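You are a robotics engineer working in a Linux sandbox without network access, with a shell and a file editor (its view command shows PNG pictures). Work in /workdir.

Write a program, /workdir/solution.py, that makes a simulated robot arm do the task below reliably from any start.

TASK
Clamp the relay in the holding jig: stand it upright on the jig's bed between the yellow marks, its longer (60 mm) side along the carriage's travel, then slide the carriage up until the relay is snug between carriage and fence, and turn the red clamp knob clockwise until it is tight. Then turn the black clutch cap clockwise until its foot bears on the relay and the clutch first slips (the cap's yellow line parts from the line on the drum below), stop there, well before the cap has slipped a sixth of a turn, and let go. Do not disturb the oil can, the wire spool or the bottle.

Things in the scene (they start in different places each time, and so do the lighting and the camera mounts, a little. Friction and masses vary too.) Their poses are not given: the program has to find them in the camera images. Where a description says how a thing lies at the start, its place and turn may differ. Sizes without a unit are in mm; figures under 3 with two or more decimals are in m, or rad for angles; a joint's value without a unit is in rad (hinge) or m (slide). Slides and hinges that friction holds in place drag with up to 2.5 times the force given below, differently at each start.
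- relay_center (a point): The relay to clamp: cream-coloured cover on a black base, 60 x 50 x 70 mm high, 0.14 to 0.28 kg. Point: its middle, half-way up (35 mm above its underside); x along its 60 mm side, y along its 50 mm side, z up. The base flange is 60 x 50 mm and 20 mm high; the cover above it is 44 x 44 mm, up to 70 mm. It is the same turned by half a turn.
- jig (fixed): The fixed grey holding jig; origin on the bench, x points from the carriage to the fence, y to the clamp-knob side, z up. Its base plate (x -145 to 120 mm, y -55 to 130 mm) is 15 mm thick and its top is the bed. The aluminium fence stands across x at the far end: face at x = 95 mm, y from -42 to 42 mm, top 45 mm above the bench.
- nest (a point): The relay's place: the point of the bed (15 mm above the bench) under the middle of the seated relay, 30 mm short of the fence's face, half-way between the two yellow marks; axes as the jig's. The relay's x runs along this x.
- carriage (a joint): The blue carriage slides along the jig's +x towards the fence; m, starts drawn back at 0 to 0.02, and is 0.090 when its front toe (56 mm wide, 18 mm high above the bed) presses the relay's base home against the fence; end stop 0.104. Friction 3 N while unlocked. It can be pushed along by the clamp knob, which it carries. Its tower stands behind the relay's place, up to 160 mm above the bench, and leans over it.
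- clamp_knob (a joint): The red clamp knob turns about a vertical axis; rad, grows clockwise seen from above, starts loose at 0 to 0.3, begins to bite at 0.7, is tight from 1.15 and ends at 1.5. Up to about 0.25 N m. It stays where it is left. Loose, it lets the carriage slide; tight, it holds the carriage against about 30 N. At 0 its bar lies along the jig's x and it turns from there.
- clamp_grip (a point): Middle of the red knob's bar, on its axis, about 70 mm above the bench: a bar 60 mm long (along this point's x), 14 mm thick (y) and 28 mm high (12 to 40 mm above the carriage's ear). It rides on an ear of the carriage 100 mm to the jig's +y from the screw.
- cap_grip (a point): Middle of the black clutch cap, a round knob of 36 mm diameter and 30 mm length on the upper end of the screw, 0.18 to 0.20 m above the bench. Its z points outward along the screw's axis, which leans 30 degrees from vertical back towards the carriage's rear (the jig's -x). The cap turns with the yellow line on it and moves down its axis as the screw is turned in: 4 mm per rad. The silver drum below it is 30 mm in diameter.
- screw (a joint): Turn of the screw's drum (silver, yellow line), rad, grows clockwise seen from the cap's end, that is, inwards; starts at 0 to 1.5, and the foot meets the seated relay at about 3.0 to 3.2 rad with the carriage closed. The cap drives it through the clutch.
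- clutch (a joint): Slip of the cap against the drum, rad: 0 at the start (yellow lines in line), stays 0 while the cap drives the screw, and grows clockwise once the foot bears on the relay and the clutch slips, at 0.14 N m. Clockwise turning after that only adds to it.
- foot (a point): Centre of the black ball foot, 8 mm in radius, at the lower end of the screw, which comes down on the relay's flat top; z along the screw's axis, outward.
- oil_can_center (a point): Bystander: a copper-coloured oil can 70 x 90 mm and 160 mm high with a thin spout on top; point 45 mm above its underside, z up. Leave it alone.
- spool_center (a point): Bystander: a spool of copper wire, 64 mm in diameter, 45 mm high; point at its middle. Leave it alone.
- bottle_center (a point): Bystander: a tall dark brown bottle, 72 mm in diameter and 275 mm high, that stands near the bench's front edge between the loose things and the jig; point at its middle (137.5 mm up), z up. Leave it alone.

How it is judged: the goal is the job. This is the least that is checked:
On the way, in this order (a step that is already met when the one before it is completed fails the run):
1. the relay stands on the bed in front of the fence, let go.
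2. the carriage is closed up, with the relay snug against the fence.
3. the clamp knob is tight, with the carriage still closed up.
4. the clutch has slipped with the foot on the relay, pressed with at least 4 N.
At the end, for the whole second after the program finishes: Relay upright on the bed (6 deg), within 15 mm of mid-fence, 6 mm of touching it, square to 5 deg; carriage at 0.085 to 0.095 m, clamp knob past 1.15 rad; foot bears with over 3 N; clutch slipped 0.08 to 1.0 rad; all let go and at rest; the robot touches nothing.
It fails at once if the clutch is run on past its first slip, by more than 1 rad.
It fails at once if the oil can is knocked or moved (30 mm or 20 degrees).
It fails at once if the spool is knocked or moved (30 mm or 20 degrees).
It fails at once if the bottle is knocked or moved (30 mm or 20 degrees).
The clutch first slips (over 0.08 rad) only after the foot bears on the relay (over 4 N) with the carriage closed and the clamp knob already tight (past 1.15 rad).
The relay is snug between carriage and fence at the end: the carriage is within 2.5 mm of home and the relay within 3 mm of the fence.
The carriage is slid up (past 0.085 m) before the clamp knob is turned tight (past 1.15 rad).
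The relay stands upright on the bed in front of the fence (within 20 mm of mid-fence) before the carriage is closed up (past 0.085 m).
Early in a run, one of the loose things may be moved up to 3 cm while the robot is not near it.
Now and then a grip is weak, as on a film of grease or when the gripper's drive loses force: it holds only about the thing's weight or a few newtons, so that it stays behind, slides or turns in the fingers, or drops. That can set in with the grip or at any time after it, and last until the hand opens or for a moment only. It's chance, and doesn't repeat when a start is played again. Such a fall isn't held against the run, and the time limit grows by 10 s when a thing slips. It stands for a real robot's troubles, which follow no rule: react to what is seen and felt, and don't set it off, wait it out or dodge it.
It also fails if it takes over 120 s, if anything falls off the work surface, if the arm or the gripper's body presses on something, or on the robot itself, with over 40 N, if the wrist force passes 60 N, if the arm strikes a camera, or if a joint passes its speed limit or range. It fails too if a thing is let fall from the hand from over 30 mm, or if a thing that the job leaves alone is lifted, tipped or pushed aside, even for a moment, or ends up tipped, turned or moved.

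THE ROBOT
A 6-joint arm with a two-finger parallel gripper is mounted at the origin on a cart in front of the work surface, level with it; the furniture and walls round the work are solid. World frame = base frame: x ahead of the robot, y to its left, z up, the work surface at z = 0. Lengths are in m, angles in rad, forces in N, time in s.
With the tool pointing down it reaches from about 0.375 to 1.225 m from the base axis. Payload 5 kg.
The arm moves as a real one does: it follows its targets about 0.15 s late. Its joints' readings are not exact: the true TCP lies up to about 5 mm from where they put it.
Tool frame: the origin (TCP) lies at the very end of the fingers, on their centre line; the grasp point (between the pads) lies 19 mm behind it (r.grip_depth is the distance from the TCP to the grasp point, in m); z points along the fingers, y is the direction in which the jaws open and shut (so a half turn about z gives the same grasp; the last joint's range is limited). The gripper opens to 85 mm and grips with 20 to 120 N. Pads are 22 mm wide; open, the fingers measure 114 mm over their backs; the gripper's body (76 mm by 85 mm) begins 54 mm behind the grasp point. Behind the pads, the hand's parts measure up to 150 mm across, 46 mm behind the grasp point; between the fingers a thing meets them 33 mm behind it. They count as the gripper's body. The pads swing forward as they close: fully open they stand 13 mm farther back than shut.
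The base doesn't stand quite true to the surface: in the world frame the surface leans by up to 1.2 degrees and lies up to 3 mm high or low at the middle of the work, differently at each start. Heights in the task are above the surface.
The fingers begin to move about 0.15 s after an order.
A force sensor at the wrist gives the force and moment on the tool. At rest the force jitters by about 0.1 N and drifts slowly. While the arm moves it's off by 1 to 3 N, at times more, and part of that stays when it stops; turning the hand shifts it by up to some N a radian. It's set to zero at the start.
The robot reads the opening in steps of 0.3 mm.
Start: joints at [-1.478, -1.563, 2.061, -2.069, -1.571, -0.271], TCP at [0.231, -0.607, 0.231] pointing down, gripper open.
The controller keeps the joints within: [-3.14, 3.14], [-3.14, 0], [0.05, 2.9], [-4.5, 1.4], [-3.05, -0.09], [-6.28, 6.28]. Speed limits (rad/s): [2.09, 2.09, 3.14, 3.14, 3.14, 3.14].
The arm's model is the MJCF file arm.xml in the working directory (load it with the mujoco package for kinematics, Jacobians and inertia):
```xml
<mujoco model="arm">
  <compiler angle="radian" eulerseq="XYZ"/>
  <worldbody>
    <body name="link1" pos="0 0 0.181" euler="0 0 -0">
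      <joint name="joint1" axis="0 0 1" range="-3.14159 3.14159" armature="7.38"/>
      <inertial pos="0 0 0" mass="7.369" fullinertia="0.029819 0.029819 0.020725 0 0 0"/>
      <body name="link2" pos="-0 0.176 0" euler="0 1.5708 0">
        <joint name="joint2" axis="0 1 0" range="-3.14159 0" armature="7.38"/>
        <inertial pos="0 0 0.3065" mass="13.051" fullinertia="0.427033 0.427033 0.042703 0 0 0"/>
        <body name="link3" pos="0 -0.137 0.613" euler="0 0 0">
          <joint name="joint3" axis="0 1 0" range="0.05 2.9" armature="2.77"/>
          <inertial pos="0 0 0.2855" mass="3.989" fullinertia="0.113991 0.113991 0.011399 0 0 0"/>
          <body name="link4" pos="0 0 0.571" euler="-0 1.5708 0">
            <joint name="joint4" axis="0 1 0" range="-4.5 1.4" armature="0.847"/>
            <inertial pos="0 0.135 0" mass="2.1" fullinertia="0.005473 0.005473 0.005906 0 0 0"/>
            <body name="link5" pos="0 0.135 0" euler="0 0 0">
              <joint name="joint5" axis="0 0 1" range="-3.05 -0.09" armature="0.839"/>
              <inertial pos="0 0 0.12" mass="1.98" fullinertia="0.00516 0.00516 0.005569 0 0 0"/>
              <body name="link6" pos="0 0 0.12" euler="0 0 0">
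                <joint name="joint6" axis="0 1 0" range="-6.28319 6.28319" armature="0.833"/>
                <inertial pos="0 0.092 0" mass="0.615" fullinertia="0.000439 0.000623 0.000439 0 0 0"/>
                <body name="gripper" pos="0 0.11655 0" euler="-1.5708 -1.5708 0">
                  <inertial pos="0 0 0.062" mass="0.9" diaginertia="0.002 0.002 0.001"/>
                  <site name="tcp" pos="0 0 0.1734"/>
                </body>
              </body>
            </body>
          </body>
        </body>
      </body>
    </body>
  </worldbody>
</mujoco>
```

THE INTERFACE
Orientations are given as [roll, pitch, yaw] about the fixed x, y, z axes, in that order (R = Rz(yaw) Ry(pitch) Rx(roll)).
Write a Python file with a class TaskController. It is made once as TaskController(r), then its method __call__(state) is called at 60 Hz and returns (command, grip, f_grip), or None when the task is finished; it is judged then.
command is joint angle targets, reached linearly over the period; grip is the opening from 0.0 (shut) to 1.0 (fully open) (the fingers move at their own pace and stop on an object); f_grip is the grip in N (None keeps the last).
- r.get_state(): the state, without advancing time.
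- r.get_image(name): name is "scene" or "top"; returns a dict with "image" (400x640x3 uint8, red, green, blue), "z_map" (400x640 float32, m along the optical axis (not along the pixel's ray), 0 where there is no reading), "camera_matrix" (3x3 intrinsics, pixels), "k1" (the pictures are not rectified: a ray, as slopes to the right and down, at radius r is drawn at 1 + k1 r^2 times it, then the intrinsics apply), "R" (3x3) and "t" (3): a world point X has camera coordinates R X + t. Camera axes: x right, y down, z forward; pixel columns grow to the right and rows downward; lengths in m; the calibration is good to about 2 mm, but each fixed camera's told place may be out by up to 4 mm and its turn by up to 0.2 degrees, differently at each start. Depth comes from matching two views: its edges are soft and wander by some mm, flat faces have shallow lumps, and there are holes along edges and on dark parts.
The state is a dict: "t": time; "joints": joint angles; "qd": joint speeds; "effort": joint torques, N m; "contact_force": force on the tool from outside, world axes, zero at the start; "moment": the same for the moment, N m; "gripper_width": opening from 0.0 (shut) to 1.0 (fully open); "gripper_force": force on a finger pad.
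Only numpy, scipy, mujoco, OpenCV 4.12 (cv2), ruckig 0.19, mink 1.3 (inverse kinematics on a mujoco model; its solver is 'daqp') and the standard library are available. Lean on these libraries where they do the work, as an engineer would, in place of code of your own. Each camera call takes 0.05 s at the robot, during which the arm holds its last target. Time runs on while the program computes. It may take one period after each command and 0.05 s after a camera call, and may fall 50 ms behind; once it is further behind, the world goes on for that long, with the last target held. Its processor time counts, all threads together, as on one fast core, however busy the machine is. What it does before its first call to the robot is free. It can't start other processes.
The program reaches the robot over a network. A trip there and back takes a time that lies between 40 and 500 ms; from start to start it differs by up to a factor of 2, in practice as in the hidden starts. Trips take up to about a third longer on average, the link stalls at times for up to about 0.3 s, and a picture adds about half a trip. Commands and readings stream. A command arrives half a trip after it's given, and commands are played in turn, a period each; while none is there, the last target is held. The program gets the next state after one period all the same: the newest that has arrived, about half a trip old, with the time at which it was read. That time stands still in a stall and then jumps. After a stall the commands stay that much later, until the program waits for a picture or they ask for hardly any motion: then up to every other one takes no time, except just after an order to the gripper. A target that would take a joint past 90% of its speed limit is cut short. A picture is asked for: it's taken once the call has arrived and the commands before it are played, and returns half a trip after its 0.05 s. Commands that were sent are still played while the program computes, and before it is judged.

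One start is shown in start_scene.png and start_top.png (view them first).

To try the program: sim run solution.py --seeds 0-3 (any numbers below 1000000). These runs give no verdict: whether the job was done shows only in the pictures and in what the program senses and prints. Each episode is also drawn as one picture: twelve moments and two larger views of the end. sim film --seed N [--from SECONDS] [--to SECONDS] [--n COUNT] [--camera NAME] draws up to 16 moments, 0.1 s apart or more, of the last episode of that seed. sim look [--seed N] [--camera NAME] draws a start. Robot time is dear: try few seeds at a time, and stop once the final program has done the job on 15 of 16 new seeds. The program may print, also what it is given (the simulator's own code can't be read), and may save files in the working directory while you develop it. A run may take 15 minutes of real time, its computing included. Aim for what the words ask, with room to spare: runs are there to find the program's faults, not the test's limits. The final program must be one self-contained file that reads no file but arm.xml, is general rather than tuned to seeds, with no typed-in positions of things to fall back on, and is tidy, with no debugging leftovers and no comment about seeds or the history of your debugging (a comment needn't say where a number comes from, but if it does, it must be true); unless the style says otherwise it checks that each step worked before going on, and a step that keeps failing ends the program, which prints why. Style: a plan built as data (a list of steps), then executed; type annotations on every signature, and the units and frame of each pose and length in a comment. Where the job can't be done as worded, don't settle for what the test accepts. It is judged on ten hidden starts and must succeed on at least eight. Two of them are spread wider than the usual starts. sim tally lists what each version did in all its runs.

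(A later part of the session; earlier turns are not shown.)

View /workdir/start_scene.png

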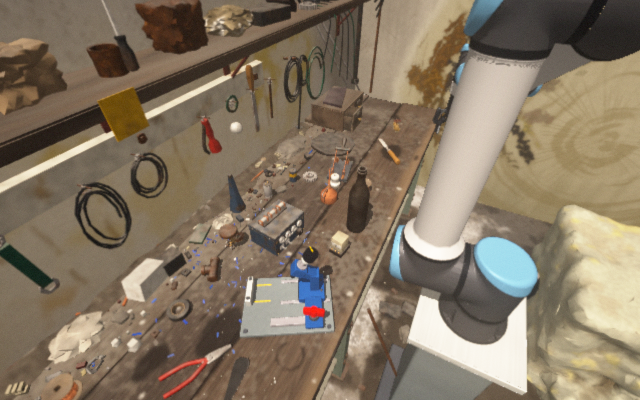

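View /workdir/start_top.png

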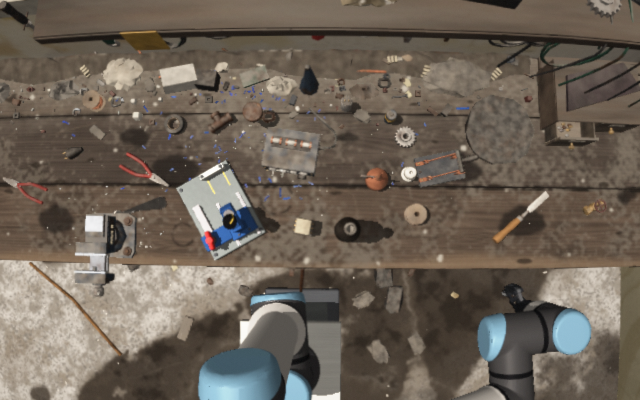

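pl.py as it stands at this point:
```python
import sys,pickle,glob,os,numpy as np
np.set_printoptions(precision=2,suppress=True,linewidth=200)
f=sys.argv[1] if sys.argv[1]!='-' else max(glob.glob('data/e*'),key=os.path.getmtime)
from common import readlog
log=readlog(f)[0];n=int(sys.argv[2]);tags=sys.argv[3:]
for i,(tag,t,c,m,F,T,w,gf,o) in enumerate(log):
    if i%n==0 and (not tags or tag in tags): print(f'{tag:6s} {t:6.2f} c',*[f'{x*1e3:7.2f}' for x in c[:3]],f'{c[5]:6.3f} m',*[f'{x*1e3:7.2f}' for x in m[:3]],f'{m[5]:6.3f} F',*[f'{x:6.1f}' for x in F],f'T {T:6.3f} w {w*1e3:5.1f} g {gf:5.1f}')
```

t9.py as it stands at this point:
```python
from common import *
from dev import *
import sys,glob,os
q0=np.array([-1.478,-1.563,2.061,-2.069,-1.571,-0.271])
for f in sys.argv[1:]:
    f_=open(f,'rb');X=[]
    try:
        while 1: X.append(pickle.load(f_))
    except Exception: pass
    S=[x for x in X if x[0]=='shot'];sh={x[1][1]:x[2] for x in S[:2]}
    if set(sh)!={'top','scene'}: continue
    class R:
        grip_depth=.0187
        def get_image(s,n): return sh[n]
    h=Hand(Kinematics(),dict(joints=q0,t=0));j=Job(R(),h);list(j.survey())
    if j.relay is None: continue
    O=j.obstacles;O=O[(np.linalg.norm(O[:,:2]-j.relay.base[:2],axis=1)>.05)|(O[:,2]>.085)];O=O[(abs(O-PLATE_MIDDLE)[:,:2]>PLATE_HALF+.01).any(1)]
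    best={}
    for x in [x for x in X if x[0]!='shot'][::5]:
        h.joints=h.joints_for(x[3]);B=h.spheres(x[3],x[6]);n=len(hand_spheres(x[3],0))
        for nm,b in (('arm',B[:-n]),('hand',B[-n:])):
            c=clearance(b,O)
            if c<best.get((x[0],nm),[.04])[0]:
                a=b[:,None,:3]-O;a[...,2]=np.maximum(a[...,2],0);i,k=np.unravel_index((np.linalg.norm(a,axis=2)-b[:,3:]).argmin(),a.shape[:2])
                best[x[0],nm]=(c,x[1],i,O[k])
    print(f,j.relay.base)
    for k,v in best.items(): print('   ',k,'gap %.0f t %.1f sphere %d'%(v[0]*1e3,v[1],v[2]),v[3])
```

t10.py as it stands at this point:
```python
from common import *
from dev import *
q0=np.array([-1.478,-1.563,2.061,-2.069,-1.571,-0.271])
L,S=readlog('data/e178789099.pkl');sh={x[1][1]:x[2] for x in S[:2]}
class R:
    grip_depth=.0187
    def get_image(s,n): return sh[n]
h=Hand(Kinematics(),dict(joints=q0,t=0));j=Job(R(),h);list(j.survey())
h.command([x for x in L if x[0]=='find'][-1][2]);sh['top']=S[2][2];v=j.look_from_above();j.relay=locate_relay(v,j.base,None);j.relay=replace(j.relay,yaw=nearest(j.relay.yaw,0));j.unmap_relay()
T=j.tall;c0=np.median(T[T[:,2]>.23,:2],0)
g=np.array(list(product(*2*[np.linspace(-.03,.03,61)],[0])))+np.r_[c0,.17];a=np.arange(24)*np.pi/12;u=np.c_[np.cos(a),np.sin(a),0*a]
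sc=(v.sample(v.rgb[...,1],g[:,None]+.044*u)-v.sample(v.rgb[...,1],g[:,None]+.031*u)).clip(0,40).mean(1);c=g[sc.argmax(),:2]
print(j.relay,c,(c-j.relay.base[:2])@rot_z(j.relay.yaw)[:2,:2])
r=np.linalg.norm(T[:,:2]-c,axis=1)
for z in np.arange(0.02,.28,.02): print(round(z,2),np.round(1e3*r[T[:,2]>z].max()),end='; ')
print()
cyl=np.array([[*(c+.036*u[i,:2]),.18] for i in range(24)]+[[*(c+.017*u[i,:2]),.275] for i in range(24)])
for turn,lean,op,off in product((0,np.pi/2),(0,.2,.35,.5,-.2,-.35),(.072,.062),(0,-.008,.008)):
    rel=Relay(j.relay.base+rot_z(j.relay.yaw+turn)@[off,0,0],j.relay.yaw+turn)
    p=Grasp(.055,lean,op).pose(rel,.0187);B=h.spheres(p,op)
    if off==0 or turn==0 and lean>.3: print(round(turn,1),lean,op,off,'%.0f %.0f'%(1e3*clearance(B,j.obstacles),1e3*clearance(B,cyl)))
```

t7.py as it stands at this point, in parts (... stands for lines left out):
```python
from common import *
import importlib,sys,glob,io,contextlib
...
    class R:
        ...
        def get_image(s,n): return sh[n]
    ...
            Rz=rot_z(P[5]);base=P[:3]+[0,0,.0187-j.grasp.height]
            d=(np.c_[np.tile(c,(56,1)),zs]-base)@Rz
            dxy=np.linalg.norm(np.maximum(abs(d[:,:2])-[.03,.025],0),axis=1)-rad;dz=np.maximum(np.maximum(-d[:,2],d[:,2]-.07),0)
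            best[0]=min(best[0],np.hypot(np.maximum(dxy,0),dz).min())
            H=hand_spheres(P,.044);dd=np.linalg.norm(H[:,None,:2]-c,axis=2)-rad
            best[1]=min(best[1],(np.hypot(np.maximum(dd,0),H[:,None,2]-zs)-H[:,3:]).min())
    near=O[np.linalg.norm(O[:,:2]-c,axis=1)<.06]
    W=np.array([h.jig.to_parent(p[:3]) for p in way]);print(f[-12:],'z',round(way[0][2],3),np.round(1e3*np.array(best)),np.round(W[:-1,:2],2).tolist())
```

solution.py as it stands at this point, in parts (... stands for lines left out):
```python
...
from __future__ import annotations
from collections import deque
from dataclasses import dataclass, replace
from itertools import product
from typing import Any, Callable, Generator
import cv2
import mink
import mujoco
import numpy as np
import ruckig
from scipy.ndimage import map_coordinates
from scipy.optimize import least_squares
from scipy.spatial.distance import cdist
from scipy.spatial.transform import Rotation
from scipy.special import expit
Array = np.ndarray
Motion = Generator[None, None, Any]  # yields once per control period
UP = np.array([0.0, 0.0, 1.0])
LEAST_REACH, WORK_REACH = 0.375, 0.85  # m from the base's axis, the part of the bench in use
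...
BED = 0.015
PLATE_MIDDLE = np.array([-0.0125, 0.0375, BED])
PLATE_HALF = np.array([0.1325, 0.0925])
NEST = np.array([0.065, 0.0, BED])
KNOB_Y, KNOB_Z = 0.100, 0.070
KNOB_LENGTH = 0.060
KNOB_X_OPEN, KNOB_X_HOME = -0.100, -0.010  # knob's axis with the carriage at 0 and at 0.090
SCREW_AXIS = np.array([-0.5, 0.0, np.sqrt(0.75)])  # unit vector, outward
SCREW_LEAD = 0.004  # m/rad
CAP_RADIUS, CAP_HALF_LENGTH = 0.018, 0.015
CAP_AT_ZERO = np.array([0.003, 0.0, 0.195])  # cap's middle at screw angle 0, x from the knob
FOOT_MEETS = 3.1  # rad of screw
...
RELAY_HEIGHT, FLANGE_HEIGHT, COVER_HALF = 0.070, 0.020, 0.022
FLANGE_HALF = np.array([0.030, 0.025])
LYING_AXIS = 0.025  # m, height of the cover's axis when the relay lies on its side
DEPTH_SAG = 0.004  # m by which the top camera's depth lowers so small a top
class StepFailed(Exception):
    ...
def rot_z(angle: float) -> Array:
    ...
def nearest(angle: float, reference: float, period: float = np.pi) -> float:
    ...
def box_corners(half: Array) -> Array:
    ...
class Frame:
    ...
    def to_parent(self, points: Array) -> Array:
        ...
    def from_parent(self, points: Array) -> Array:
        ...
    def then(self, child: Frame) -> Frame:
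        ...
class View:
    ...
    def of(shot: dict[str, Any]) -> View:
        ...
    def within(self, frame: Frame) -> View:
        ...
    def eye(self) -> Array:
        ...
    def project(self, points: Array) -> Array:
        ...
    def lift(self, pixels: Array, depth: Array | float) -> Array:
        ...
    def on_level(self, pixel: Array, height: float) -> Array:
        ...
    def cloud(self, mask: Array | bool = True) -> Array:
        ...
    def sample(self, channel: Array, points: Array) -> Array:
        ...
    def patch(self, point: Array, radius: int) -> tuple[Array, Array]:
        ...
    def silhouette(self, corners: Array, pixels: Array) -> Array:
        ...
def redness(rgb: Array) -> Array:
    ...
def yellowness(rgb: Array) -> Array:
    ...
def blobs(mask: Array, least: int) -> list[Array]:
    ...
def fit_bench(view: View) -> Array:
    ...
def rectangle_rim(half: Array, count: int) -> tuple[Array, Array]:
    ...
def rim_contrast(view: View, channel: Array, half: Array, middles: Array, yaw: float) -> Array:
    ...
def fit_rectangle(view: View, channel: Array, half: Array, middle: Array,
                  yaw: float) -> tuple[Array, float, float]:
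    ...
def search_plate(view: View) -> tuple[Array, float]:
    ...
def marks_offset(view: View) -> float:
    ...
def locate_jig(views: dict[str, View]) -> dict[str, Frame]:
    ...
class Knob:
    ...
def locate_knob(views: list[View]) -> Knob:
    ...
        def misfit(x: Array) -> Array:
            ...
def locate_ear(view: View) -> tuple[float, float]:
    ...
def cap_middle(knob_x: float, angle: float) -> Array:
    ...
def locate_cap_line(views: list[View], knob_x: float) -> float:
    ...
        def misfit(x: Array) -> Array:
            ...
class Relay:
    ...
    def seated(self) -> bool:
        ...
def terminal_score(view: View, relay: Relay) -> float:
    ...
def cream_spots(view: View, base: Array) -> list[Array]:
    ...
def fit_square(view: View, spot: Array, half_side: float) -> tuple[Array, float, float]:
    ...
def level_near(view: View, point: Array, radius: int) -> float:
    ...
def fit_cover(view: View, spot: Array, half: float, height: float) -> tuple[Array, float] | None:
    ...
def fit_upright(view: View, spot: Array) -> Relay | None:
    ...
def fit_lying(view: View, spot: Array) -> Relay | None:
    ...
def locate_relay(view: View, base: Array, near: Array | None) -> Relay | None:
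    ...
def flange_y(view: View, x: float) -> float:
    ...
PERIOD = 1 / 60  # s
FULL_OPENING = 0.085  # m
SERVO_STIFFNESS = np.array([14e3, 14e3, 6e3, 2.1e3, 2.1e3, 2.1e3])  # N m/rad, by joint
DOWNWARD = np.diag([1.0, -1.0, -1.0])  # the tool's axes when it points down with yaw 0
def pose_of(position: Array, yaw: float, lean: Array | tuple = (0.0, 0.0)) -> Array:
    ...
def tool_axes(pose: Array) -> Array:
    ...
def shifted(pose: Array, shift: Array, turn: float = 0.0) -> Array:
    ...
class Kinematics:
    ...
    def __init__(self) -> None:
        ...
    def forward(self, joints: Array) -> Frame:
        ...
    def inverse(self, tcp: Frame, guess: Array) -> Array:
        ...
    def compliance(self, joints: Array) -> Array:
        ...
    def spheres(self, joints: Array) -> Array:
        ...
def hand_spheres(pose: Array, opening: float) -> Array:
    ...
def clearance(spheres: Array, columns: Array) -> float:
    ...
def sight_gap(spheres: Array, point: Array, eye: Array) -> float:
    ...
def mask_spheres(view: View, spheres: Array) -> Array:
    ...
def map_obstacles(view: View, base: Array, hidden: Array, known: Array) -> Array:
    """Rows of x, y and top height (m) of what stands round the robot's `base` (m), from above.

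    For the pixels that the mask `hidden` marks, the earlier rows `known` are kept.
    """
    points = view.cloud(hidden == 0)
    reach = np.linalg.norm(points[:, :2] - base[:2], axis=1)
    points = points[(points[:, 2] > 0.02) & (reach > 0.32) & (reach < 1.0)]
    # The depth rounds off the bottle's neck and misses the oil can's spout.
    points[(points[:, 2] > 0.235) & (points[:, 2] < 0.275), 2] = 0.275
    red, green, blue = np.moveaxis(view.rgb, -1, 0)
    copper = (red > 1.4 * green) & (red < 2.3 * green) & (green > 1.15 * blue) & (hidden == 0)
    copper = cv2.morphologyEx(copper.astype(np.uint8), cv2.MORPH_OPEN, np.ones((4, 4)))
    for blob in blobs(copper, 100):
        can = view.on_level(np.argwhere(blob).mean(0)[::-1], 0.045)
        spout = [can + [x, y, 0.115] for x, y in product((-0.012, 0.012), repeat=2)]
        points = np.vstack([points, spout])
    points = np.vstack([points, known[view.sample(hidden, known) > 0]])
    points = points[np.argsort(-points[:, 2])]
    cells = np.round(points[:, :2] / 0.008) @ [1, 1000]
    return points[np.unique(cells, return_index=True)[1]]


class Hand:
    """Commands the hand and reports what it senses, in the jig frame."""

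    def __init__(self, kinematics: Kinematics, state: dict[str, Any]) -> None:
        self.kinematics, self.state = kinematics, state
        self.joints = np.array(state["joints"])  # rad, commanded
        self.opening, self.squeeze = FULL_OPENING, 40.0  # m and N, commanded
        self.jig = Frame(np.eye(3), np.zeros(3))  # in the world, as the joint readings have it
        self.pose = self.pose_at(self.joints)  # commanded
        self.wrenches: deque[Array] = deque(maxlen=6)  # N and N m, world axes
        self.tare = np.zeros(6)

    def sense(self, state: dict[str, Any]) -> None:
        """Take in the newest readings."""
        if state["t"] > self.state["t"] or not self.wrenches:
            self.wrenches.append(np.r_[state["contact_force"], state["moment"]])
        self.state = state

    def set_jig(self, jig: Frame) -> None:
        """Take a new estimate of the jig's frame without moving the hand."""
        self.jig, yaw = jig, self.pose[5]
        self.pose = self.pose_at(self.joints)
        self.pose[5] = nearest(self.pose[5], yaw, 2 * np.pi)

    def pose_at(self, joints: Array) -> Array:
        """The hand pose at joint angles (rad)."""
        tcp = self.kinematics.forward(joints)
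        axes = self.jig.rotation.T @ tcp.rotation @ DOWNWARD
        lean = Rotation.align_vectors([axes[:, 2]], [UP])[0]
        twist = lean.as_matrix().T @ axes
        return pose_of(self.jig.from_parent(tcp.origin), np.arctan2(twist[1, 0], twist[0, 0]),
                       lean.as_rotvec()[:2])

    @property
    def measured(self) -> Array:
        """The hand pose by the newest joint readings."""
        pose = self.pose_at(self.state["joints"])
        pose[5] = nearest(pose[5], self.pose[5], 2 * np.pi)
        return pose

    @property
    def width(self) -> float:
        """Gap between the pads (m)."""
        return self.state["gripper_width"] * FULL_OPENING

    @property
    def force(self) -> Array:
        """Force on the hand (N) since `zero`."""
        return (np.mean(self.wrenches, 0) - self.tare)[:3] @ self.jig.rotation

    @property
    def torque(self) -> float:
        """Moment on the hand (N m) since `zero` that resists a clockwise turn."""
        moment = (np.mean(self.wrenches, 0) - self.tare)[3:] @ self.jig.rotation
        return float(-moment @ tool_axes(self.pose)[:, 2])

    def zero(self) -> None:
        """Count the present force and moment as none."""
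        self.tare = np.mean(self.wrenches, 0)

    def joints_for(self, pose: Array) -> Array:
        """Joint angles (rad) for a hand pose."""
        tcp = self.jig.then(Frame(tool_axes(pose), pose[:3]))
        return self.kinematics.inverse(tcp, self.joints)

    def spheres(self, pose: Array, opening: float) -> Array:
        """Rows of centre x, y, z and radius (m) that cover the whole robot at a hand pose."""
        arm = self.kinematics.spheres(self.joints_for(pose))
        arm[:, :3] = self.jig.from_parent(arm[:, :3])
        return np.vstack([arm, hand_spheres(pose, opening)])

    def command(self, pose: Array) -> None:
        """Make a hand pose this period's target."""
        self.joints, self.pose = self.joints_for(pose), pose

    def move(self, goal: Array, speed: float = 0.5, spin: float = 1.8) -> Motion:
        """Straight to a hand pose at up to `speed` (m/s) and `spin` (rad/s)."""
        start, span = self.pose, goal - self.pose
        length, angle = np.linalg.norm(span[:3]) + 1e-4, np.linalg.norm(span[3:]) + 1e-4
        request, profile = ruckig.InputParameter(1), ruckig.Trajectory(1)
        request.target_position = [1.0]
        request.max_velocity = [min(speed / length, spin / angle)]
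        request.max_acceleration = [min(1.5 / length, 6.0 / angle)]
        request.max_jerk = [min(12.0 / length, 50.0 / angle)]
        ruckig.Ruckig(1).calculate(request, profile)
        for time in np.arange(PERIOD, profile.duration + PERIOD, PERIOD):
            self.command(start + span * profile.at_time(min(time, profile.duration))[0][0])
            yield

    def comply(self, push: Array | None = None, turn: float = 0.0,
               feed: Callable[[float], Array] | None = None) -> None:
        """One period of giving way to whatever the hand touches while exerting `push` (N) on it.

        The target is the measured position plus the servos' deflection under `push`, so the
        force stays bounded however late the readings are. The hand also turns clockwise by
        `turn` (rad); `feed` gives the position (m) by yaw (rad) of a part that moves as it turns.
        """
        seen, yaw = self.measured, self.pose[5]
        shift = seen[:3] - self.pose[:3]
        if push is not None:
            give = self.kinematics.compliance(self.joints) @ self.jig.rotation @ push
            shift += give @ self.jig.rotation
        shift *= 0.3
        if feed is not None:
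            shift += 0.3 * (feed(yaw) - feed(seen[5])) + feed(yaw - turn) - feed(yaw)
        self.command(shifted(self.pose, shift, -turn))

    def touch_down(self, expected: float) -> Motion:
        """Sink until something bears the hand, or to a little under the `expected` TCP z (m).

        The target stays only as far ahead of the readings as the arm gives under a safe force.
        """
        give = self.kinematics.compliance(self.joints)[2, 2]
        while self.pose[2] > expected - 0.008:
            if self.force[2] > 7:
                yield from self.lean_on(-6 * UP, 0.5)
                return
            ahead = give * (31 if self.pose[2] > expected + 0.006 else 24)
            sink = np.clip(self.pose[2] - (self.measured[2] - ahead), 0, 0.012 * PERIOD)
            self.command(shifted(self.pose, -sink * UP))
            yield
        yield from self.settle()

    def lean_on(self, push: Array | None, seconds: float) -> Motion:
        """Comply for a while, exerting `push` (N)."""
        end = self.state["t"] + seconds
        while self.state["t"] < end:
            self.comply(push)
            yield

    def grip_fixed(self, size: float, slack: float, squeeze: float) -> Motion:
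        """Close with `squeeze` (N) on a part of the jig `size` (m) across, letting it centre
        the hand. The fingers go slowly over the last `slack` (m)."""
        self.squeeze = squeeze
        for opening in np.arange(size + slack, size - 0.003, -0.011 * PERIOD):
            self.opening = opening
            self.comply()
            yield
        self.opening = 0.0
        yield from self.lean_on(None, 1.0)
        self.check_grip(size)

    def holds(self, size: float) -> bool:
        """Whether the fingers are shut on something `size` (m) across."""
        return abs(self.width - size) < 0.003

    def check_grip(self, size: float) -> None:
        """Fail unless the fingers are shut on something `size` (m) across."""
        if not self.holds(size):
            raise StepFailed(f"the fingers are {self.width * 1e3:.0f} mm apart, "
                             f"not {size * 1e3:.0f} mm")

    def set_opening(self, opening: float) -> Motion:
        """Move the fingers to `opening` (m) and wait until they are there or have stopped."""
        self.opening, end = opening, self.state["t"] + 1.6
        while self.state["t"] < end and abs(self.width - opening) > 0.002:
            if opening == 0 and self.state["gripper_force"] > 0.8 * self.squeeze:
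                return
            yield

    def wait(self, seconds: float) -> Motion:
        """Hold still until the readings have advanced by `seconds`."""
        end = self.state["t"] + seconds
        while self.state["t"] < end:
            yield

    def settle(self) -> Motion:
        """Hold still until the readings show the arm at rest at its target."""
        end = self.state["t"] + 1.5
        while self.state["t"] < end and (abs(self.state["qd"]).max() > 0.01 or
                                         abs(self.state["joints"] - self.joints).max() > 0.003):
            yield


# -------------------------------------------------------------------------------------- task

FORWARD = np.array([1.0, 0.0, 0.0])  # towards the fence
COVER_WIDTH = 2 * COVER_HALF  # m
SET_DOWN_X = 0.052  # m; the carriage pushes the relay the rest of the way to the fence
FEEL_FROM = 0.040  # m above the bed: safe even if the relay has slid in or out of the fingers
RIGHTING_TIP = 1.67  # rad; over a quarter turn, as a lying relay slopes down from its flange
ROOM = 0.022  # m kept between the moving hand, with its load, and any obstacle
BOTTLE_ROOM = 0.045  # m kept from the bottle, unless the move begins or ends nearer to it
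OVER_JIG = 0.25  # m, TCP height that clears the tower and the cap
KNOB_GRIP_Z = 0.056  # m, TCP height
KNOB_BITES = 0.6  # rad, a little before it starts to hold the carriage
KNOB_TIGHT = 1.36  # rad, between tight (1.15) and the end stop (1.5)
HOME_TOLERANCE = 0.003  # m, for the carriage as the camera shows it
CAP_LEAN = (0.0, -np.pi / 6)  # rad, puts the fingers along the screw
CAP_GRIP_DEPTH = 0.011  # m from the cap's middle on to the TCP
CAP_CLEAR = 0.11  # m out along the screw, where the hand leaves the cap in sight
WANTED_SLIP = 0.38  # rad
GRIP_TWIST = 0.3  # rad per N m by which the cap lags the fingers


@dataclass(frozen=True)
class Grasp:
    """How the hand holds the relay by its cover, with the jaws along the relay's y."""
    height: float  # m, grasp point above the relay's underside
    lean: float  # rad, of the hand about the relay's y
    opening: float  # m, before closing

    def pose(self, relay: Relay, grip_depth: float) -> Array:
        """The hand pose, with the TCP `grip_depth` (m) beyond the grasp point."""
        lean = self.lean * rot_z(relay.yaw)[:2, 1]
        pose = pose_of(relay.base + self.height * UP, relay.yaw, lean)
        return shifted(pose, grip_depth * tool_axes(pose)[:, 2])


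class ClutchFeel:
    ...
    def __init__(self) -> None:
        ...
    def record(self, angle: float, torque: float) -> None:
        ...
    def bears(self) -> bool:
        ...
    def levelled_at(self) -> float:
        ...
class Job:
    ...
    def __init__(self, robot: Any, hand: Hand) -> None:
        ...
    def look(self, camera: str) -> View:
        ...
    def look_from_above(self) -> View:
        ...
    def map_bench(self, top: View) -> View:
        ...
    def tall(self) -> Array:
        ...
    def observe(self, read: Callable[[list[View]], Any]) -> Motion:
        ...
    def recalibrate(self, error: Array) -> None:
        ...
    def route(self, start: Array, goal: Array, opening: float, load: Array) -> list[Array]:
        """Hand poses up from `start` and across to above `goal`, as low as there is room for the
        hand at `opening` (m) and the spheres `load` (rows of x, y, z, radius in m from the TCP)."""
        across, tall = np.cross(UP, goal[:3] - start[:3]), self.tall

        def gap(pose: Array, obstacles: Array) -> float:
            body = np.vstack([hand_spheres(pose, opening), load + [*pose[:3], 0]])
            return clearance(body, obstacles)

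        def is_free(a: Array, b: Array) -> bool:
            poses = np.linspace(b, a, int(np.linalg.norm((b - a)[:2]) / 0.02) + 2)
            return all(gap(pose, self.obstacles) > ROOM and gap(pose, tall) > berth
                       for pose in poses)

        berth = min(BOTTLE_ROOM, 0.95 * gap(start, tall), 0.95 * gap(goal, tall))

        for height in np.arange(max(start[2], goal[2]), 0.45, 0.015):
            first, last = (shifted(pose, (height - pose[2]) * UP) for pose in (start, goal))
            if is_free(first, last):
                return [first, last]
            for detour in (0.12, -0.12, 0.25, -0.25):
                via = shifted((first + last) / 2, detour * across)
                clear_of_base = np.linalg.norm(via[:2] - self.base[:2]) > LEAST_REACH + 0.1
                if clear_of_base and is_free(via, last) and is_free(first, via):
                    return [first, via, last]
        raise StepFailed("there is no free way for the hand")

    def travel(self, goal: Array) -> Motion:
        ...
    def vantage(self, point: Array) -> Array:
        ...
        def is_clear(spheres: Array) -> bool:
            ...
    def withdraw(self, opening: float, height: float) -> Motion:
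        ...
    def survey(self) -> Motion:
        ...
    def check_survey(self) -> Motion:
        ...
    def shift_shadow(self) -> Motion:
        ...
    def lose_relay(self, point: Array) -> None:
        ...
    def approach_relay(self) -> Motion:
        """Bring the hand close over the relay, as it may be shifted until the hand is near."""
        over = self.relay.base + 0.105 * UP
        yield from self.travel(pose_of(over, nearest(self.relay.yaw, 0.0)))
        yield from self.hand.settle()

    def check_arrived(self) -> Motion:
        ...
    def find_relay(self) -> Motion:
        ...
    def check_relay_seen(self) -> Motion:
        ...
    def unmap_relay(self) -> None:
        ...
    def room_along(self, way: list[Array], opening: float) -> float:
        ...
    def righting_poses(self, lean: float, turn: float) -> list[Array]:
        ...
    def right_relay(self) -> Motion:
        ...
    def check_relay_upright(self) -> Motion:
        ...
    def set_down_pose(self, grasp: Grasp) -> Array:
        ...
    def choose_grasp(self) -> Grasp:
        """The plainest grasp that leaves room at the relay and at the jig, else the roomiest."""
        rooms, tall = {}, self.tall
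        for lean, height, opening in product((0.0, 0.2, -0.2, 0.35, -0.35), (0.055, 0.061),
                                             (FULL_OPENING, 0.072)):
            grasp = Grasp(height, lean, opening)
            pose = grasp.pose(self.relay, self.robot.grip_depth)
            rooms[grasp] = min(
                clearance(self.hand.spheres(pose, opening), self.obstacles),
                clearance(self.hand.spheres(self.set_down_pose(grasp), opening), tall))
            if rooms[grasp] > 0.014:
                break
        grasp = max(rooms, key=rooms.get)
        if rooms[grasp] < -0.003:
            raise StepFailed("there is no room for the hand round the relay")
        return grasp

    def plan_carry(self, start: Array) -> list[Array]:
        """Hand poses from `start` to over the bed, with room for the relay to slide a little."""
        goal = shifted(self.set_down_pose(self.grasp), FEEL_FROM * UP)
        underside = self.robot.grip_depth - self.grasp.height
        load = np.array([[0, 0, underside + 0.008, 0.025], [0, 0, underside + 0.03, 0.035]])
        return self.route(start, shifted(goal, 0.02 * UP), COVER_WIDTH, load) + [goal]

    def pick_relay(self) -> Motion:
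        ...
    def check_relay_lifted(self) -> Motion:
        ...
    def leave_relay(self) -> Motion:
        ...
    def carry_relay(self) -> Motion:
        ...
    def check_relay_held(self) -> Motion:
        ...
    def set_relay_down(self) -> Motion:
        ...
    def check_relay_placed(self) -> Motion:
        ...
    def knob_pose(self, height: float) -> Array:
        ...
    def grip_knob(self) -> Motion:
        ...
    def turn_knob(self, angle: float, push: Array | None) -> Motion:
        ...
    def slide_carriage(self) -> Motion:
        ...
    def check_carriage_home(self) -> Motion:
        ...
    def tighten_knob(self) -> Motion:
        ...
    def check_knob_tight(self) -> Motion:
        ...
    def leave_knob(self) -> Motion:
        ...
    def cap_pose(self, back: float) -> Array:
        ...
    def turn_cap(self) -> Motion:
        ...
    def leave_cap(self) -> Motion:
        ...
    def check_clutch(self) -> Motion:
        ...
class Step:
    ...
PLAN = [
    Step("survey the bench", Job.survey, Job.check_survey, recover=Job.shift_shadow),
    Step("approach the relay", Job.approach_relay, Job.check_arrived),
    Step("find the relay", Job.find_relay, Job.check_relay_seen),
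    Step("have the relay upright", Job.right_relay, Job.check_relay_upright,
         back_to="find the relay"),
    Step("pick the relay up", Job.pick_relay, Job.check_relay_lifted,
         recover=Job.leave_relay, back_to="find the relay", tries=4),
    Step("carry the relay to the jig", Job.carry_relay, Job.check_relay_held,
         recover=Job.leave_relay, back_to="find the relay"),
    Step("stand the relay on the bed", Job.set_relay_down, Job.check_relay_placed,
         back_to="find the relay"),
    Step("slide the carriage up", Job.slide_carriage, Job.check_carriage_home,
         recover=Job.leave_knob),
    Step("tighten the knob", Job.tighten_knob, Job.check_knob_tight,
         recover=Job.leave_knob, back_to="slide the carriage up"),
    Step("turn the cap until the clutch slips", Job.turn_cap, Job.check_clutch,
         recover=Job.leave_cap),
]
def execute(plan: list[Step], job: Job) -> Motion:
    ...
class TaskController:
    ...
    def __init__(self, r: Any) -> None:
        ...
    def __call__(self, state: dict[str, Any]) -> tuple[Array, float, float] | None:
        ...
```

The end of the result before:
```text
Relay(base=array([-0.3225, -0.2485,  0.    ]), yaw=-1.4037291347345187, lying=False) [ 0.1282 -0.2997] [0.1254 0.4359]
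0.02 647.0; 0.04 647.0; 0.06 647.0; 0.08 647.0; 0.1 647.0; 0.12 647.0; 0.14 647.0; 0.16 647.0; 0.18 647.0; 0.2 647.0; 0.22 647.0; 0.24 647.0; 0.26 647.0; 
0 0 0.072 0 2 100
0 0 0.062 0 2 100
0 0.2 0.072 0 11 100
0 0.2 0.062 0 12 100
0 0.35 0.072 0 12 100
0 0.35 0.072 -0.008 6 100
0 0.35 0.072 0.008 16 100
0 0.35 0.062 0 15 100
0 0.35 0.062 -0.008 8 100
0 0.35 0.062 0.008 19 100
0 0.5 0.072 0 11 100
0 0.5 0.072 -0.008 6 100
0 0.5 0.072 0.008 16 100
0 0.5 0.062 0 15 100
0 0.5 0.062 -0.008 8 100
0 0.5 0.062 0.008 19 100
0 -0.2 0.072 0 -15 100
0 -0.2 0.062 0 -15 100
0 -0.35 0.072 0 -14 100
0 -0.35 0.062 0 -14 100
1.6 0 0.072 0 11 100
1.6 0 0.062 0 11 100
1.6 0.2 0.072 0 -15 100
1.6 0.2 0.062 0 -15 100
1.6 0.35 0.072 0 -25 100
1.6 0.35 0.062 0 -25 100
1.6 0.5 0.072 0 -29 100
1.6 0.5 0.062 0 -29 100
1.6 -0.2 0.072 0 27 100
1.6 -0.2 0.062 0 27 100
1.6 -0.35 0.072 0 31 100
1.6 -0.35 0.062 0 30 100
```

```bash
cd /workdir && sed -i 's/^T=j.tall;/T=j.tall;T=T[np.linalg.norm(T[:,:2]-j.relay.base[:2],axis=1)<.2];/; s/product((0,np.pi\/2),(0,.2,.35,.5,-.2,-.35),(.072,.062)/product((0,),(0,.2,.35,.5),(.072,.066)/' t10.py && python t10.py; python pl.py data/e178789099.pkl 2 pick | awk '$2>11.9 && $2<12.9' | cut -c1-13,48-150
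```

```text
Relay(base=array([-0.3225, -0.2485,  0.    ]), yaw=-1.4037291347345187, lying=False) [-0.2647 -0.195 ] [-0.0432  0.0659]
0.02 57.0; 0.04 54.0; 0.06 46.0; 0.08 46.0; 0.1 43.0; 0.12 40.0; 0.14 36.0; 0.16 33.0; 0.18 32.0; 0.2 30.0; 0.22 25.0; 0.24 21.0; 0.26 21.0; 
0 0 0.072 0 2 -8
0 0 0.066 0 2 -8
0 0.2 0.072 0 11 1
0 0.2 0.066 0 12 2
0 0.35 0.072 0 12 2
0 0.35 0.072 -0.008 6 -5
0 0.35 0.072 0.008 16 9
0 0.35 0.066 0 14 4
0 0.35 0.066 -0.008 8 -3
0 0.35 0.066 0.008 18 10
0 0.5 0.072 0 11 2
0 0.5 0.072 -0.008 6 -5
0 0.5 0.072 0.008 16 8
0 0.5 0.066 0 13 3
0 0.5 0.066 -0.008 7 -3
0 0.5 0.066 0.008 18 10
pick    11.92m -323.45 -242.43  103.16 -1.404 F    0.1   -0.3    0.9 T  0.010 w  72.0 g   0.0
pick    11.95m -323.44 -242.46  100.41 -1.404 F    0.2   -0.5    1.1 T  0.011 w  72.0 g   0.0
pick    11.98m -323.44 -242.46   97.20 -1.404 F    0.2   -0.5    1.0 T  0.009 w  72.0 g   0.0
pick    12.02m -323.45 -242.44   93.66 -1.404 F    0.4   -0.3    0.5 T  0.011 w  72.0 g   0.0
pick    12.05m -323.46 -242.41   89.95 -1.404 F    0.5   -0.3    0.3 T  0.011 w  72.0 g   0.0
pick    12.08m -323.49 -242.37   86.11 -1.404 F    0.5   -0.0    0.1 T  0.010 w  72.0 g   0.0
pick    12.11m -323.51 -242.30   83.14 -1.404 F    0.4   -0.0    0.2 T  0.005 w  72.0 g   0.0
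pick    12.14m -323.50 -242.31   79.23 -1.404 F    0.2    0.0    0.1 T  0.006 w  72.0 g   0.0
pick    12.18m -323.49 -242.33   75.30 -1.404 F    0.2   -0.0   -0.1 T  0.008 w  72.0 g   0.0
pick    12.18m -323.49 -242.33   75.30 -1.404 F    0.2   -0.0   -0.1 T  0.008 w  72.0 g   0.0
pick    12.18m -323.50 -242.34   74.31 -1.404 F    0.2   -0.0   -0.1 T  0.009 w  72.0 g   0.0
pick    12.22m -323.50 -242.33   70.33 -1.404 F    0.0   -0.1   -0.0 T  0.011 w  72.0 g   0.0
pick    12.25m -323.49 -242.33   66.35 -1.404 F   -0.2   -0.1    0.3 T  0.010 w  72.0 g   0.1
pick    12.35m -323.51 -242.35   54.42 -1.404 F   -0.4   -0.3    0.4 T  0.008 w  72.0 g   0.1
pick    12.38m -323.50 -242.35   50.57 -1.404 F   -0.2   -0.4    0.4 T  0.008 w  72.0 g   0.1
pick    12.42m -323.51 -242.33   47.03 -1.404 F   -0.1   -0.8    0.0 T  0.007 w  72.0 g   0.2
pick    12.45m -323.55 -242.23   44.02 -1.404 F   -0.1   -0.8   -0.2 T  0.005 w  72.0 g   0.3
pick    12.45m -323.55 -242.23   44.02 -1.404 F   -0.1   -0.8   -0.2 T  0.005 w  72.0 g   0.3
pick    12.46m -323.56 -242.22   43.38 -1.404 F   -0.1   -0.9   -0.4 T  0.003 w  72.0 g   0.4
pick    12.47m -323.58 -242.18   42.21 -1.404 F   -0.2   -0.9   -0.4 T  0.002 w  72.0 g   0.4
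pick    12.47m -323.58 -242.18   42.21 -1.404 F   -0.2   -0.9   -0.4 T  0.002 w  72.0 g   0.4
pick    12.47m -323.58 -242.18   42.21 -1.404 F   -0.2   -0.9   -0.4 T  0.002 w  72.0 g   0.4
pick    12.65m -323.57 -242.18   37.79 -1.404 F   -0.1   -0.8   -0.4 T  0.002 w  66.3 g   0.0
pick    12.68m -323.56 -242.18   37.63 -1.404 F   -0.1   -0.7   -0.2 T  0.005 w  61.6 g   0.0
pick    12.72m -323.55 -242.18   37.55 -1.404 F   -0.1   -0.4    0.0 T  0.008 w  56.5 g   0.0
pick    12.74m -323.55 -242.19   37.49 -1.404 F   -0.1   -0.4    0.1 T  0.011 w  52.8 g   0.0
pick    12.78m -323.57 -242.20   37.46 -1.404 F    0.2   -0.4    0.3 T  0.011 w  48.1 g   0.0
pick    12.81m -323.51 -242.28   37.52 -1.404 F    0.2   -0.2    2.1 T -0.001 w  44.4 g  50.1
pick    12.84m -323.44 -242.52   37.63 -1.404 F    0.3   -0.5    3.2 T -0.009 w  44.4 g  51.2
pick    12.88m -323.42 -242.51   37.63 -1.404 F    0.3   -0.6    4.9 T -0.021 w  44.4 g  51.5
```

```bash
cd /workdir && python - <<'E'
def sub(f, pairs):
    s=open(f).read()
    for a,b in pairs:
        assert s.count(a)==1,(f,a,s.count(a))
        s=s.replace(a,b)
    open(f,'w').write(s)
sub('p2.py',[('''    # The depth rounds off the bottle's neck and misses the oil can's spout.
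    points[(points[:, 2] > 0.235) & (points[:, 2] < 0.275), 2] = 0.275
''','''    # The depth rounds off the bottle's neck and shoulder and misses the oil can's spout.
    neck = (points[:, 2] > 0.235) & (points[:, 2] < 0.275)
    shoulder = np.nonzero((points[:, 2] > 0.13) & (points[:, 2] < 0.19))[0]
    shoulder = shoulder[(cdist(points[shoulder, :2], points[neck, :2]) < 0.03).any(1)]
    points[neck, 2], points[shoulder, 2] = 0.275, 0.19
''')])
sub('p3.py',[
('''    opening: float  # m, before closing
''','''    opening: float  # m, before closing
    along: float = 0.0  # m, grasp point from the relay's middle along its x
'''),
('''        pose = pose_of(relay.base + self.height * UP, relay.yaw, lean)
''','''        point = relay.base + rot_z(relay.yaw) @ [self.along, 0, self.height]
        pose = pose_of(point, relay.yaw, lean)
'''),
('''            grasp = Grasp(height, lean, opening)
''','''            grasp = Grasp(height, lean, opening, along=0.022 * lean)
'''),
('''        over = self.relay.base + 0.105 * UP
        yield from self.travel(pose_of(over, nearest(self.relay.yaw, 0.0)))
''','''        high = self.obstacles[self.obstacles[:, 2] > RELAY_HEIGHT + 0.02]
        poses = [pose_of(self.relay.base + 0.105 * UP, nearest(self.relay.yaw + turn, 0.0))
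                 for turn in np.arange(4) * np.pi / 4]
        rooms = [min(clearance(hand_spheres(pose, FULL_OPENING), high), 0.05) for pose in poses]
        yield from self.travel(poses[np.argmax(rooms)])
'''),
])
E
cat p1.py p2.py p3.py | grep -v '#DEV' > solution.py; cat p1.py p2.py p3.py tail.py > dev.py; awk 'length>100{print FILENAME": "FNR}' solution.py
python t10.py | head -4; sed -i "s/'z',round(way\[0\]\[2\],3),np.round(1e3/j.grasp.lean,j.grasp.opening,'z',round(way[0][2],3),np.round(1e3/" t7.py; python t7.py dev; sim run dev.py --seeds 105; sim tally | tail -1; python t9.py $(ls -t data/e* | head -1)
```

```text
Relay(base=array([-0.3225, -0.2485,  0.    ]), yaw=-1.4037291347345187, lying=False) [-0.2647 -0.1951] [-0.0431  0.0659]
0.02 57.0; 0.04 54.0; 0.06 46.0; 0.08 46.0; 0.1 43.0; 0.12 40.0; 0.14 39.0; 0.16 39.0; 0.18 39.0; 0.2 30.0; 0.22 25.0; 0.24 21.0; 0.26 21.0; 
0 0 0.072 0 -3 -8
0 0 0.066 0 -3 -8
12458559.pkl 0.0 0.085 z 0.186 [43. 57.] [[0.53, -0.27], [0.53, -0.02], [0.64, 0.2]]
49256325.pkl 0.0 0.085 z 0.141 [79. 55.] [[0.42, -0.24], [0.57, -0.0], [0.6, 0.28]]
52665902.pkl 0.0 0.085 z 0.156 [81. 91.] [[0.58, -0.21], [0.59, 0.21]]
70538932.pkl 0.0 0.085 z 0.171 [53. 44.] [[0.47, -0.38], [0.66, 0.2]]
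75562052.pkl 0.0 0.085 z 0.186 [66. 51.] [[0.47, -0.14], [0.65, 0.03], [0.62, 0.27]]
75745670.pkl 0.0 0.085 z 0.171 [85. 75.] [[0.62, -0.22], [0.6, 0.2]]
46562016.pkl 0.0 0.085 z 0.186 [84. 96.] [[0.66, -0.29], [0.59, 0.17]]
55261720.pkl 0.0 0.085 z 0.192 [37. 36.] [[0.42, -0.09], [0.58, 0.03], [0.58, 0.23]]
41980672.pkl 0.0 0.085 z 0.177 [72. 80.] [[0.48, -0.2], [0.59, -0.02], [0.6, 0.19]]
06817861.pkl 0.0 0.085 z 0.171 [60. 64.] [[0.5, -0.28], [0.6, -0.06], [0.59, 0.18]]
11611606.pkl 0.0 0.085 z 0.156 [50. 57.] [[0.67, -0.27], [0.57, -0.04], [0.59, 0.2]]
67358171.pkl 0.0 0.085 z 0.216 [59. 77.] [[0.48, -0.29], [0.61, -0.07], [0.61, 0.19]]
75243939.pkl 0.0 0.085 z 0.177 [42. 47.] [[0.5, -0.18], [0.6, 0.29]]
80788843.pkl 0.0 0.085 z 0.216 [30. 36.] [[0.42, -0.14], [0.58, -0.02], [0.58, 0.17]]
91239501.pkl 0.0 0.085 z 0.186 [100. 112.] [[0.48, -0.33], [0.63, -0.07], [0.64, 0.24]]
81401269.pkl 0.0 0.085 z 0.186 [49. 61.] [[0.5, -0.15], [0.66, 0.01], [0.63, 0.23]]
37820087.pkl 0.0 0.085 z 0.171 [65. 76.] [[0.39, -0.37], [0.61, -0.15], [0.57, 0.17]]
42170851.pkl 0.0 0.085 z 0.231 [45. 42.] [[0.41, -0.28], [0.63, -0.07], [0.59, 0.23]]
25573202.pkl 0.0 0.085 z 0.171 [77. 55.] [[0.41, -0.33], [0.58, -0.08], [0.62, 0.23]]
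30423654.pkl 0.0 0.085 z 0.186 [64. 73.] [[0.53, -0.27], [0.63, -0.04], [0.62, 0.23]]
97180583.pkl -0.2 0.085 z 0.112 [53. 48.] [[0.53, -0.06], [0.6, 0.2]]
78789099.pkl 0.0 0.085 z 0.321 [11. 59.] [[0.42, -0.14], [0.63, 0.03], [0.62, 0.29]]
15472157.pkl 0.0 0.085 z 0.186 [80. 72.] [[0.48, -0.28], [0.66, -0.07], [0.6, 0.2]]
97249489.pkl 0.0 0.085 z 0.201 [101. 102.] [[0.44, -0.31], [0.59, -0.04], [0.61, 0.27]]
seed 105: ran (68.44 s, 1.24 s of it while the program computed)
  peaks (forces smoothed over 0.04 s; joint_speed as a share of its limit): {'wrist_N': 26.43, 'joint_speed': 0.69}
  printed:
    data/e81417137.pkl
      1.3 s  done: survey the bench
      4.2 s  done: approach the relay
      6.9 s  done: find the relay
      6.9 s  done: have the relay upright
    grasp Grasp(height=0.061, lean=0.35, opening=0.072, along=0.007699999999999999) 0.013922439857759001 Relay(base=array([-0.3225, -0.2487,  0.    ]), yaw=-1.4000506547828548, lying=False)
    carry [[-0.322, -0.25, 0.343, 0.345, 0.059, -1.4], [-0.072, -0.219, 0.343, 0.172, 0.205, -0.7], [0.053, 0.0, 0.343, 0.0, 0.35, 0.0], [0.053, 0.0, 0.098, 0.0, 0.35, 0.0]]
     12.4 s  done: pick the relay up
     17.7 s  done: carry the relay to the jig
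    aside 0.002762897546562732 [ 0.054  -0.0003  0.0592]
    placed [ 0.0582 -0.0001  0.015 ] 0.012262565604970754 -0.0032279086644818405
    The relay stands -0.1 mm from mid-way between the marks.
     35.0 s  done: stand the relay on the bed
    ear 0.001509909175047272 0.05022234469652176 (7.530388550119893e-05, 0.05105100944638252)
    home -0.0003645357150202713 [-0.0096  0.1004  0.0566] [-15.2288  -1.7107  -0.1602]
     46.2 s  done: slide the carriage up
    tight [-0.0092  0.0996  0.0567] 0.2628399204924995
    knob Knob(x=-0.010808933393779665, angle=1.367849055364604)
    The knob is at 1.37 rad, the carriage -0.8 mm from home.
     52.9 s  done: tighten the knob
    cap seen 3.680457784812432 [(array([3.6805, 0.0004, 0.0004]), 0.08965425572881279)] 3.3379222818132677 0.14058304679686962
    The clutch has slipped by about 0.38 rad, at 0.14 N m.
     66.4 s  done: turn the cap until the clutch slips
seed 105 drawn, picture: /workdir/pics/film_62_105.png
1 run
The program as it stands hasn't run.
data/e81417137.pkl [-0.3438 -0.2632  0.    ]
    ('approach', 'hand') gap 39 t 4.2 sphere 12 [-0.2843 -0.2085  0.19  ]
    ('find', 'hand') gap 39 t 4.5 sphere 12 [-0.2784 -0.2157  0.19  ]
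    ('pick', 'hand') gap 14 t 10.9 sphere 0 [-0.2604 -0.2343  0.0565]
    ('carry', 'hand') gap 27 t 13.2 sphere 0 [-0.271  -0.2206  0.19  ]
    ('stand', 'arm') gap 39 t 32.3 sphere 70 [ 0.267  -0.0342  0.6036]
```

```bash
cd /workdir && sim tally dev.py | tail -2; python - <<'E'
def sub(f, pairs):
    s=open(f).read()
    for a,b in pairs:
        assert s.count(a)==1,(f,a,s.count(a))
        s=s.replace(a,b)
    open(f,'w').write(s)
sub('p3.py',[
("        load = np.array([[0, 0, underside + 0.008, 0.025], [0, 0, underside + 0.03, 0.035]])\n",
 "        load = np.array([[0, 0, underside + FLANGE_HEIGHT, np.hypot(*FLANGE_HALF)]])\n"),
("        berth = min(BOTTLE_ROOM, 0.95 * gap(start, tall), 0.95 * gap(goal, tall))\n",""),
("            if is_free(first, last):\n","            berth = min(BOTTLE_ROOM, 0.95 * gap(first, tall), 0.95 * gap(last, tall))\n            if is_free(first, last):\n"),
])
E
cat p1.py p2.py p3.py | grep -v '#DEV' > solution.py; cat p1.py p2.py p3.py tail.py > dev.py; python t7.py dev | cut -c1-60; sed -n '/def route/,/no free way/p' solution.py
```

```text
version 24, dev_c.py: 2 runs, on seeds 106-107; peak wrist force 8 N, highest fall 0 mm, largest shift of a thing to be left alone 0 mm
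version 25, dev.py as it stands: 1 runs, on seeds 105; peak wrist force 26 N, highest fall 0 mm, largest shift of a thing to be left alone 0 mm
12458559.pkl 0.0 0.085 z 0.201 [43. 61.] [[0.53, -0.27], [0.
49256325.pkl 0.0 0.085 z 0.156 [79. 58.] [[0.42, -0.24], [0.
52665902.pkl 0.0 0.085 z 0.171 [81. 91.] [[0.58, -0.21], [0.
70538932.pkl 0.0 0.085 z 0.186 [53. 44.] [[0.47, -0.38], [0.
75562052.pkl 0.0 0.085 z 0.186 [66. 51.] [[0.47, -0.14], [0.
75745670.pkl 0.0 0.085 z 0.171 [85. 75.] [[0.62, -0.22], [0.
46562016.pkl 0.0 0.085 z 0.186 [84. 96.] [[0.66, -0.29], [0.
55261720.pkl 0.0 0.085 z 0.237 [40. 52.] [[0.42, -0.09], [0.
41980672.pkl 0.0 0.085 z 0.192 [72. 80.] [[0.48, -0.2], [0.5
06817861.pkl 0.0 0.085 z 0.186 [60. 64.] [[0.5, -0.28], [0.6
11611606.pkl 0.0 0.085 z 0.171 [50. 57.] [[0.66, -0.27], [0.
67358171.pkl 0.0 0.085 z 0.231 [61. 84.] [[0.48, -0.29], [0.
75243939.pkl 0.0 0.085 z 0.177 [65. 61.] [[0.5, -0.18], [0.6
80788843.pkl 0.0 0.085 z 0.231 [33. 42.] [[0.42, -0.14], [0.
91239501.pkl 0.0 0.085 z 0.216 [100. 119.] [[0.48, -0.33], [
81401269.pkl 0.0 0.085 z 0.186 [49. 61.] [[0.5, -0.15], [0.6
37820087.pkl 0.0 0.085 z 0.171 [65. 76.] [[0.39, -0.37], [0.
42170851.pkl 0.0 0.085 z 0.246 [51. 49.] [[0.41, -0.28], [0.
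25573202.pkl 0.0 0.085 z 0.186 [77. 55.] [[0.41, -0.33], [0.
30423654.pkl 0.0 0.085 z 0.186 [64. 73.] [[0.53, -0.27], [0.
81417137.pkl 0.0 0.085 z 0.366 [ 55. 101.] [[0.42, -0.14], [
97180583.pkl -0.2 0.085 z 0.112 [53. 48.] [[0.53, -0.06], [0
15472157.pkl 0.0 0.085 z 0.186 [80. 72.] [[0.48, -0.28], [0.
97249489.pkl 0.0 0.085 z 0.201 [157. 148.] [[0.44, -0.31], [
    def route(self, start: Array, goal: Array, opening: float, load: Array) -> list[Array]:
        """Hand poses up from `start` and across to above `goal`, as low as there is room for the
        hand at `opening` (m) and the spheres `load` (rows of x, y, z, radius in m from the TCP)."""
        across, tall = np.cross(UP, goal[:3] - start[:3]), self.tall

        def gap(pose: Array, obstacles: Array) -> float:
            body = np.vstack([hand_spheres(pose, opening), load + [*pose[:3], 0]])
            return clearance(body, obstacles)

        def is_free(a: Array, b: Array) -> bool:
            poses = np.linspace(b, a, int(np.linalg.norm((b - a)[:2]) / 0.02) + 2)
            return all(gap(pose, self.obstacles) > ROOM and gap(pose, tall) > berth
                       for pose in poses)


        for height in np.arange(max(start[2], goal[2]), 0.45, 0.015):
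            first, last = (shifted(pose, (height - pose[2]) * UP) for pose in (start, goal))
            berth = min(BOTTLE_ROOM, 0.95 * gap(first, tall), 0.95 * gap(last, tall))
            if is_free(first, last):
                return [first, last]
            for detour in (0.12, -0.12, 0.25, -0.25):
                via = shifted((first + last) / 2, detour * across)
                clear_of_base = np.linalg.norm(via[:2] - self.base[:2]) > LEAST_REACH + 0.1
                if clear_of_base and is_free(via, last) and is_free(first, via):
                    return [first, via, last]
        raise StepFailed("there is no free way for the hand")
```

```bash
cd /workdir && python - <<'E'
s=open('p3.py').read()
for a,b in [("for pose in poses)\n\n\n        for height","for pose in poses)\n\n        for height"),
("def is_free(a: Array, b: Array) -> bool:\n","def is_free(a: Array, b: Array, berth: float) -> bool:\n            \"\"\"Whether the way between two hand poses is clear, by `berth` (m) of the bottle.\"\"\"\n"),
("is_free(first, last)","is_free(first, last, berth)"),("is_free(via, last)","is_free(via, last, berth)"),("is_free(first, via)","is_free(first, via, berth)")]:
    assert s.count(a)==1,a
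    s=s.replace(a,b)
open('p3.py','w').write(s)
E
cat p1.py p2.py p3.py | grep -v '#DEV' > solution.py; cat p1.py p2.py p3.py tail.py > dev.py; awk 'length>100{print FILENAME": "FNR}' solution.py; md5sum solution.py; sim run solution.py --seeds 200-205 2>&1 | tee f4.txt | grep -v 'done: \(survey\|approach\|find\|have\|pick\|carry\|slide\|tighten\|stand\)\|drawn\|printed'; sim tally | tail -1
```

```text
a0a2ae190f24057026662f0f1179494c  solution.py
seed 200: ran (66.23 s, 0.73 s of it while the program computed)
  peaks (forces smoothed over 0.04 s; joint_speed as a share of its limit): {'wrist_N': 31.04, 'joint_speed': 0.66}
    The relay stands -0.1 mm from mid-way between the marks.
    The knob is at 1.36 rad, the carriage -0.6 mm from home.
    The clutch has slipped by about 0.44 rad, at 0.18 N m.
     64.0 s  done: turn the cap until the clutch slips
seed 201: ran (80.74 s, 0.88 s of it while the program computed)
  peaks (forces smoothed over 0.04 s; joint_speed as a share of its limit): {'wrist_N': 25.48, 'joint_speed': 0.7}
     20.1 s  failed: pick the relay up: the grip is weak or askew
    The relay stands +2.7 mm from mid-way between the marks.
    The knob is at 1.36 rad, the carriage -0.4 mm from home.
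    The clutch has slipped by about 0.47 rad, at 0.24 N m.
     78.7 s  done: turn the cap until the clutch slips
seed 202: ran (71.45 s, 0.82 s of it while the program computed)
  peaks (forces smoothed over 0.04 s; joint_speed as a share of its limit): {'wrist_N': 27.67, 'joint_speed': 0.69}
     11.4 s  failed: pick the relay up: the relay stayed behind
    The relay stands +0.5 mm from mid-way between the marks.
    The knob is at 1.37 rad, the carriage +0.2 mm from home.
    The clutch has slipped by about 0.45 rad, at 0.23 N m.
     69.5 s  done: turn the cap until the clutch slips
seed 203: ran (75.13 s, 1.3 s of it while the program computed)
  peaks (forces smoothed over 0.04 s; joint_speed as a share of its limit): {'wrist_N': 27.76, 'joint_speed': 0.65}
     12.6 s  failed: pick the relay up: the relay stayed behind
    The relay stands +1.0 mm from mid-way between the marks.
    The knob is at 1.37 rad, the carriage -0.3 mm from home.
    The clutch has slipped by about 0.45 rad, at 0.21 N m.
     73.2 s  done: turn the cap until the clutch slips
seed 204: ran (66.79 s, 0.83 s of it while the program computed)
  peaks (forces smoothed over 0.04 s; joint_speed as a share of its limit): {'wrist_N': 26.34, 'joint_speed': 0.64}
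    The relay stands -0.9 mm from mid-way between the marks.
    The knob is at 1.37 rad, the carriage -0.5 mm from home.
    The clutch has slipped by about 0.44 rad, at 0.19 N m.
     64.6 s  done: turn the cap until the clutch slips
seed 205: ran (75.43 s, 0.81 s of it while the program computed)
  peaks (forces smoothed over 0.04 s; joint_speed as a share of its limit): {'wrist_N': 31.33, 'joint_speed': 0.68}
     11.9 s  failed: pick the relay up: the relay stayed behind
    The relay stands +2.2 mm from mid-way between the marks.
    The knob is at 1.38 rad, the carriage -0.1 mm from home.
    The clutch has slipped by about 0.30 rad, at 0.34 N m.
     73.4 s  done: turn the cap until the clutch slips
6 run
version 26, solution.py as it stands: 6 runs, on seeds 200-205; peak wrist force 31 N, highest fall 0 mm, largest shift of a thing to be left alone 0 mm
```

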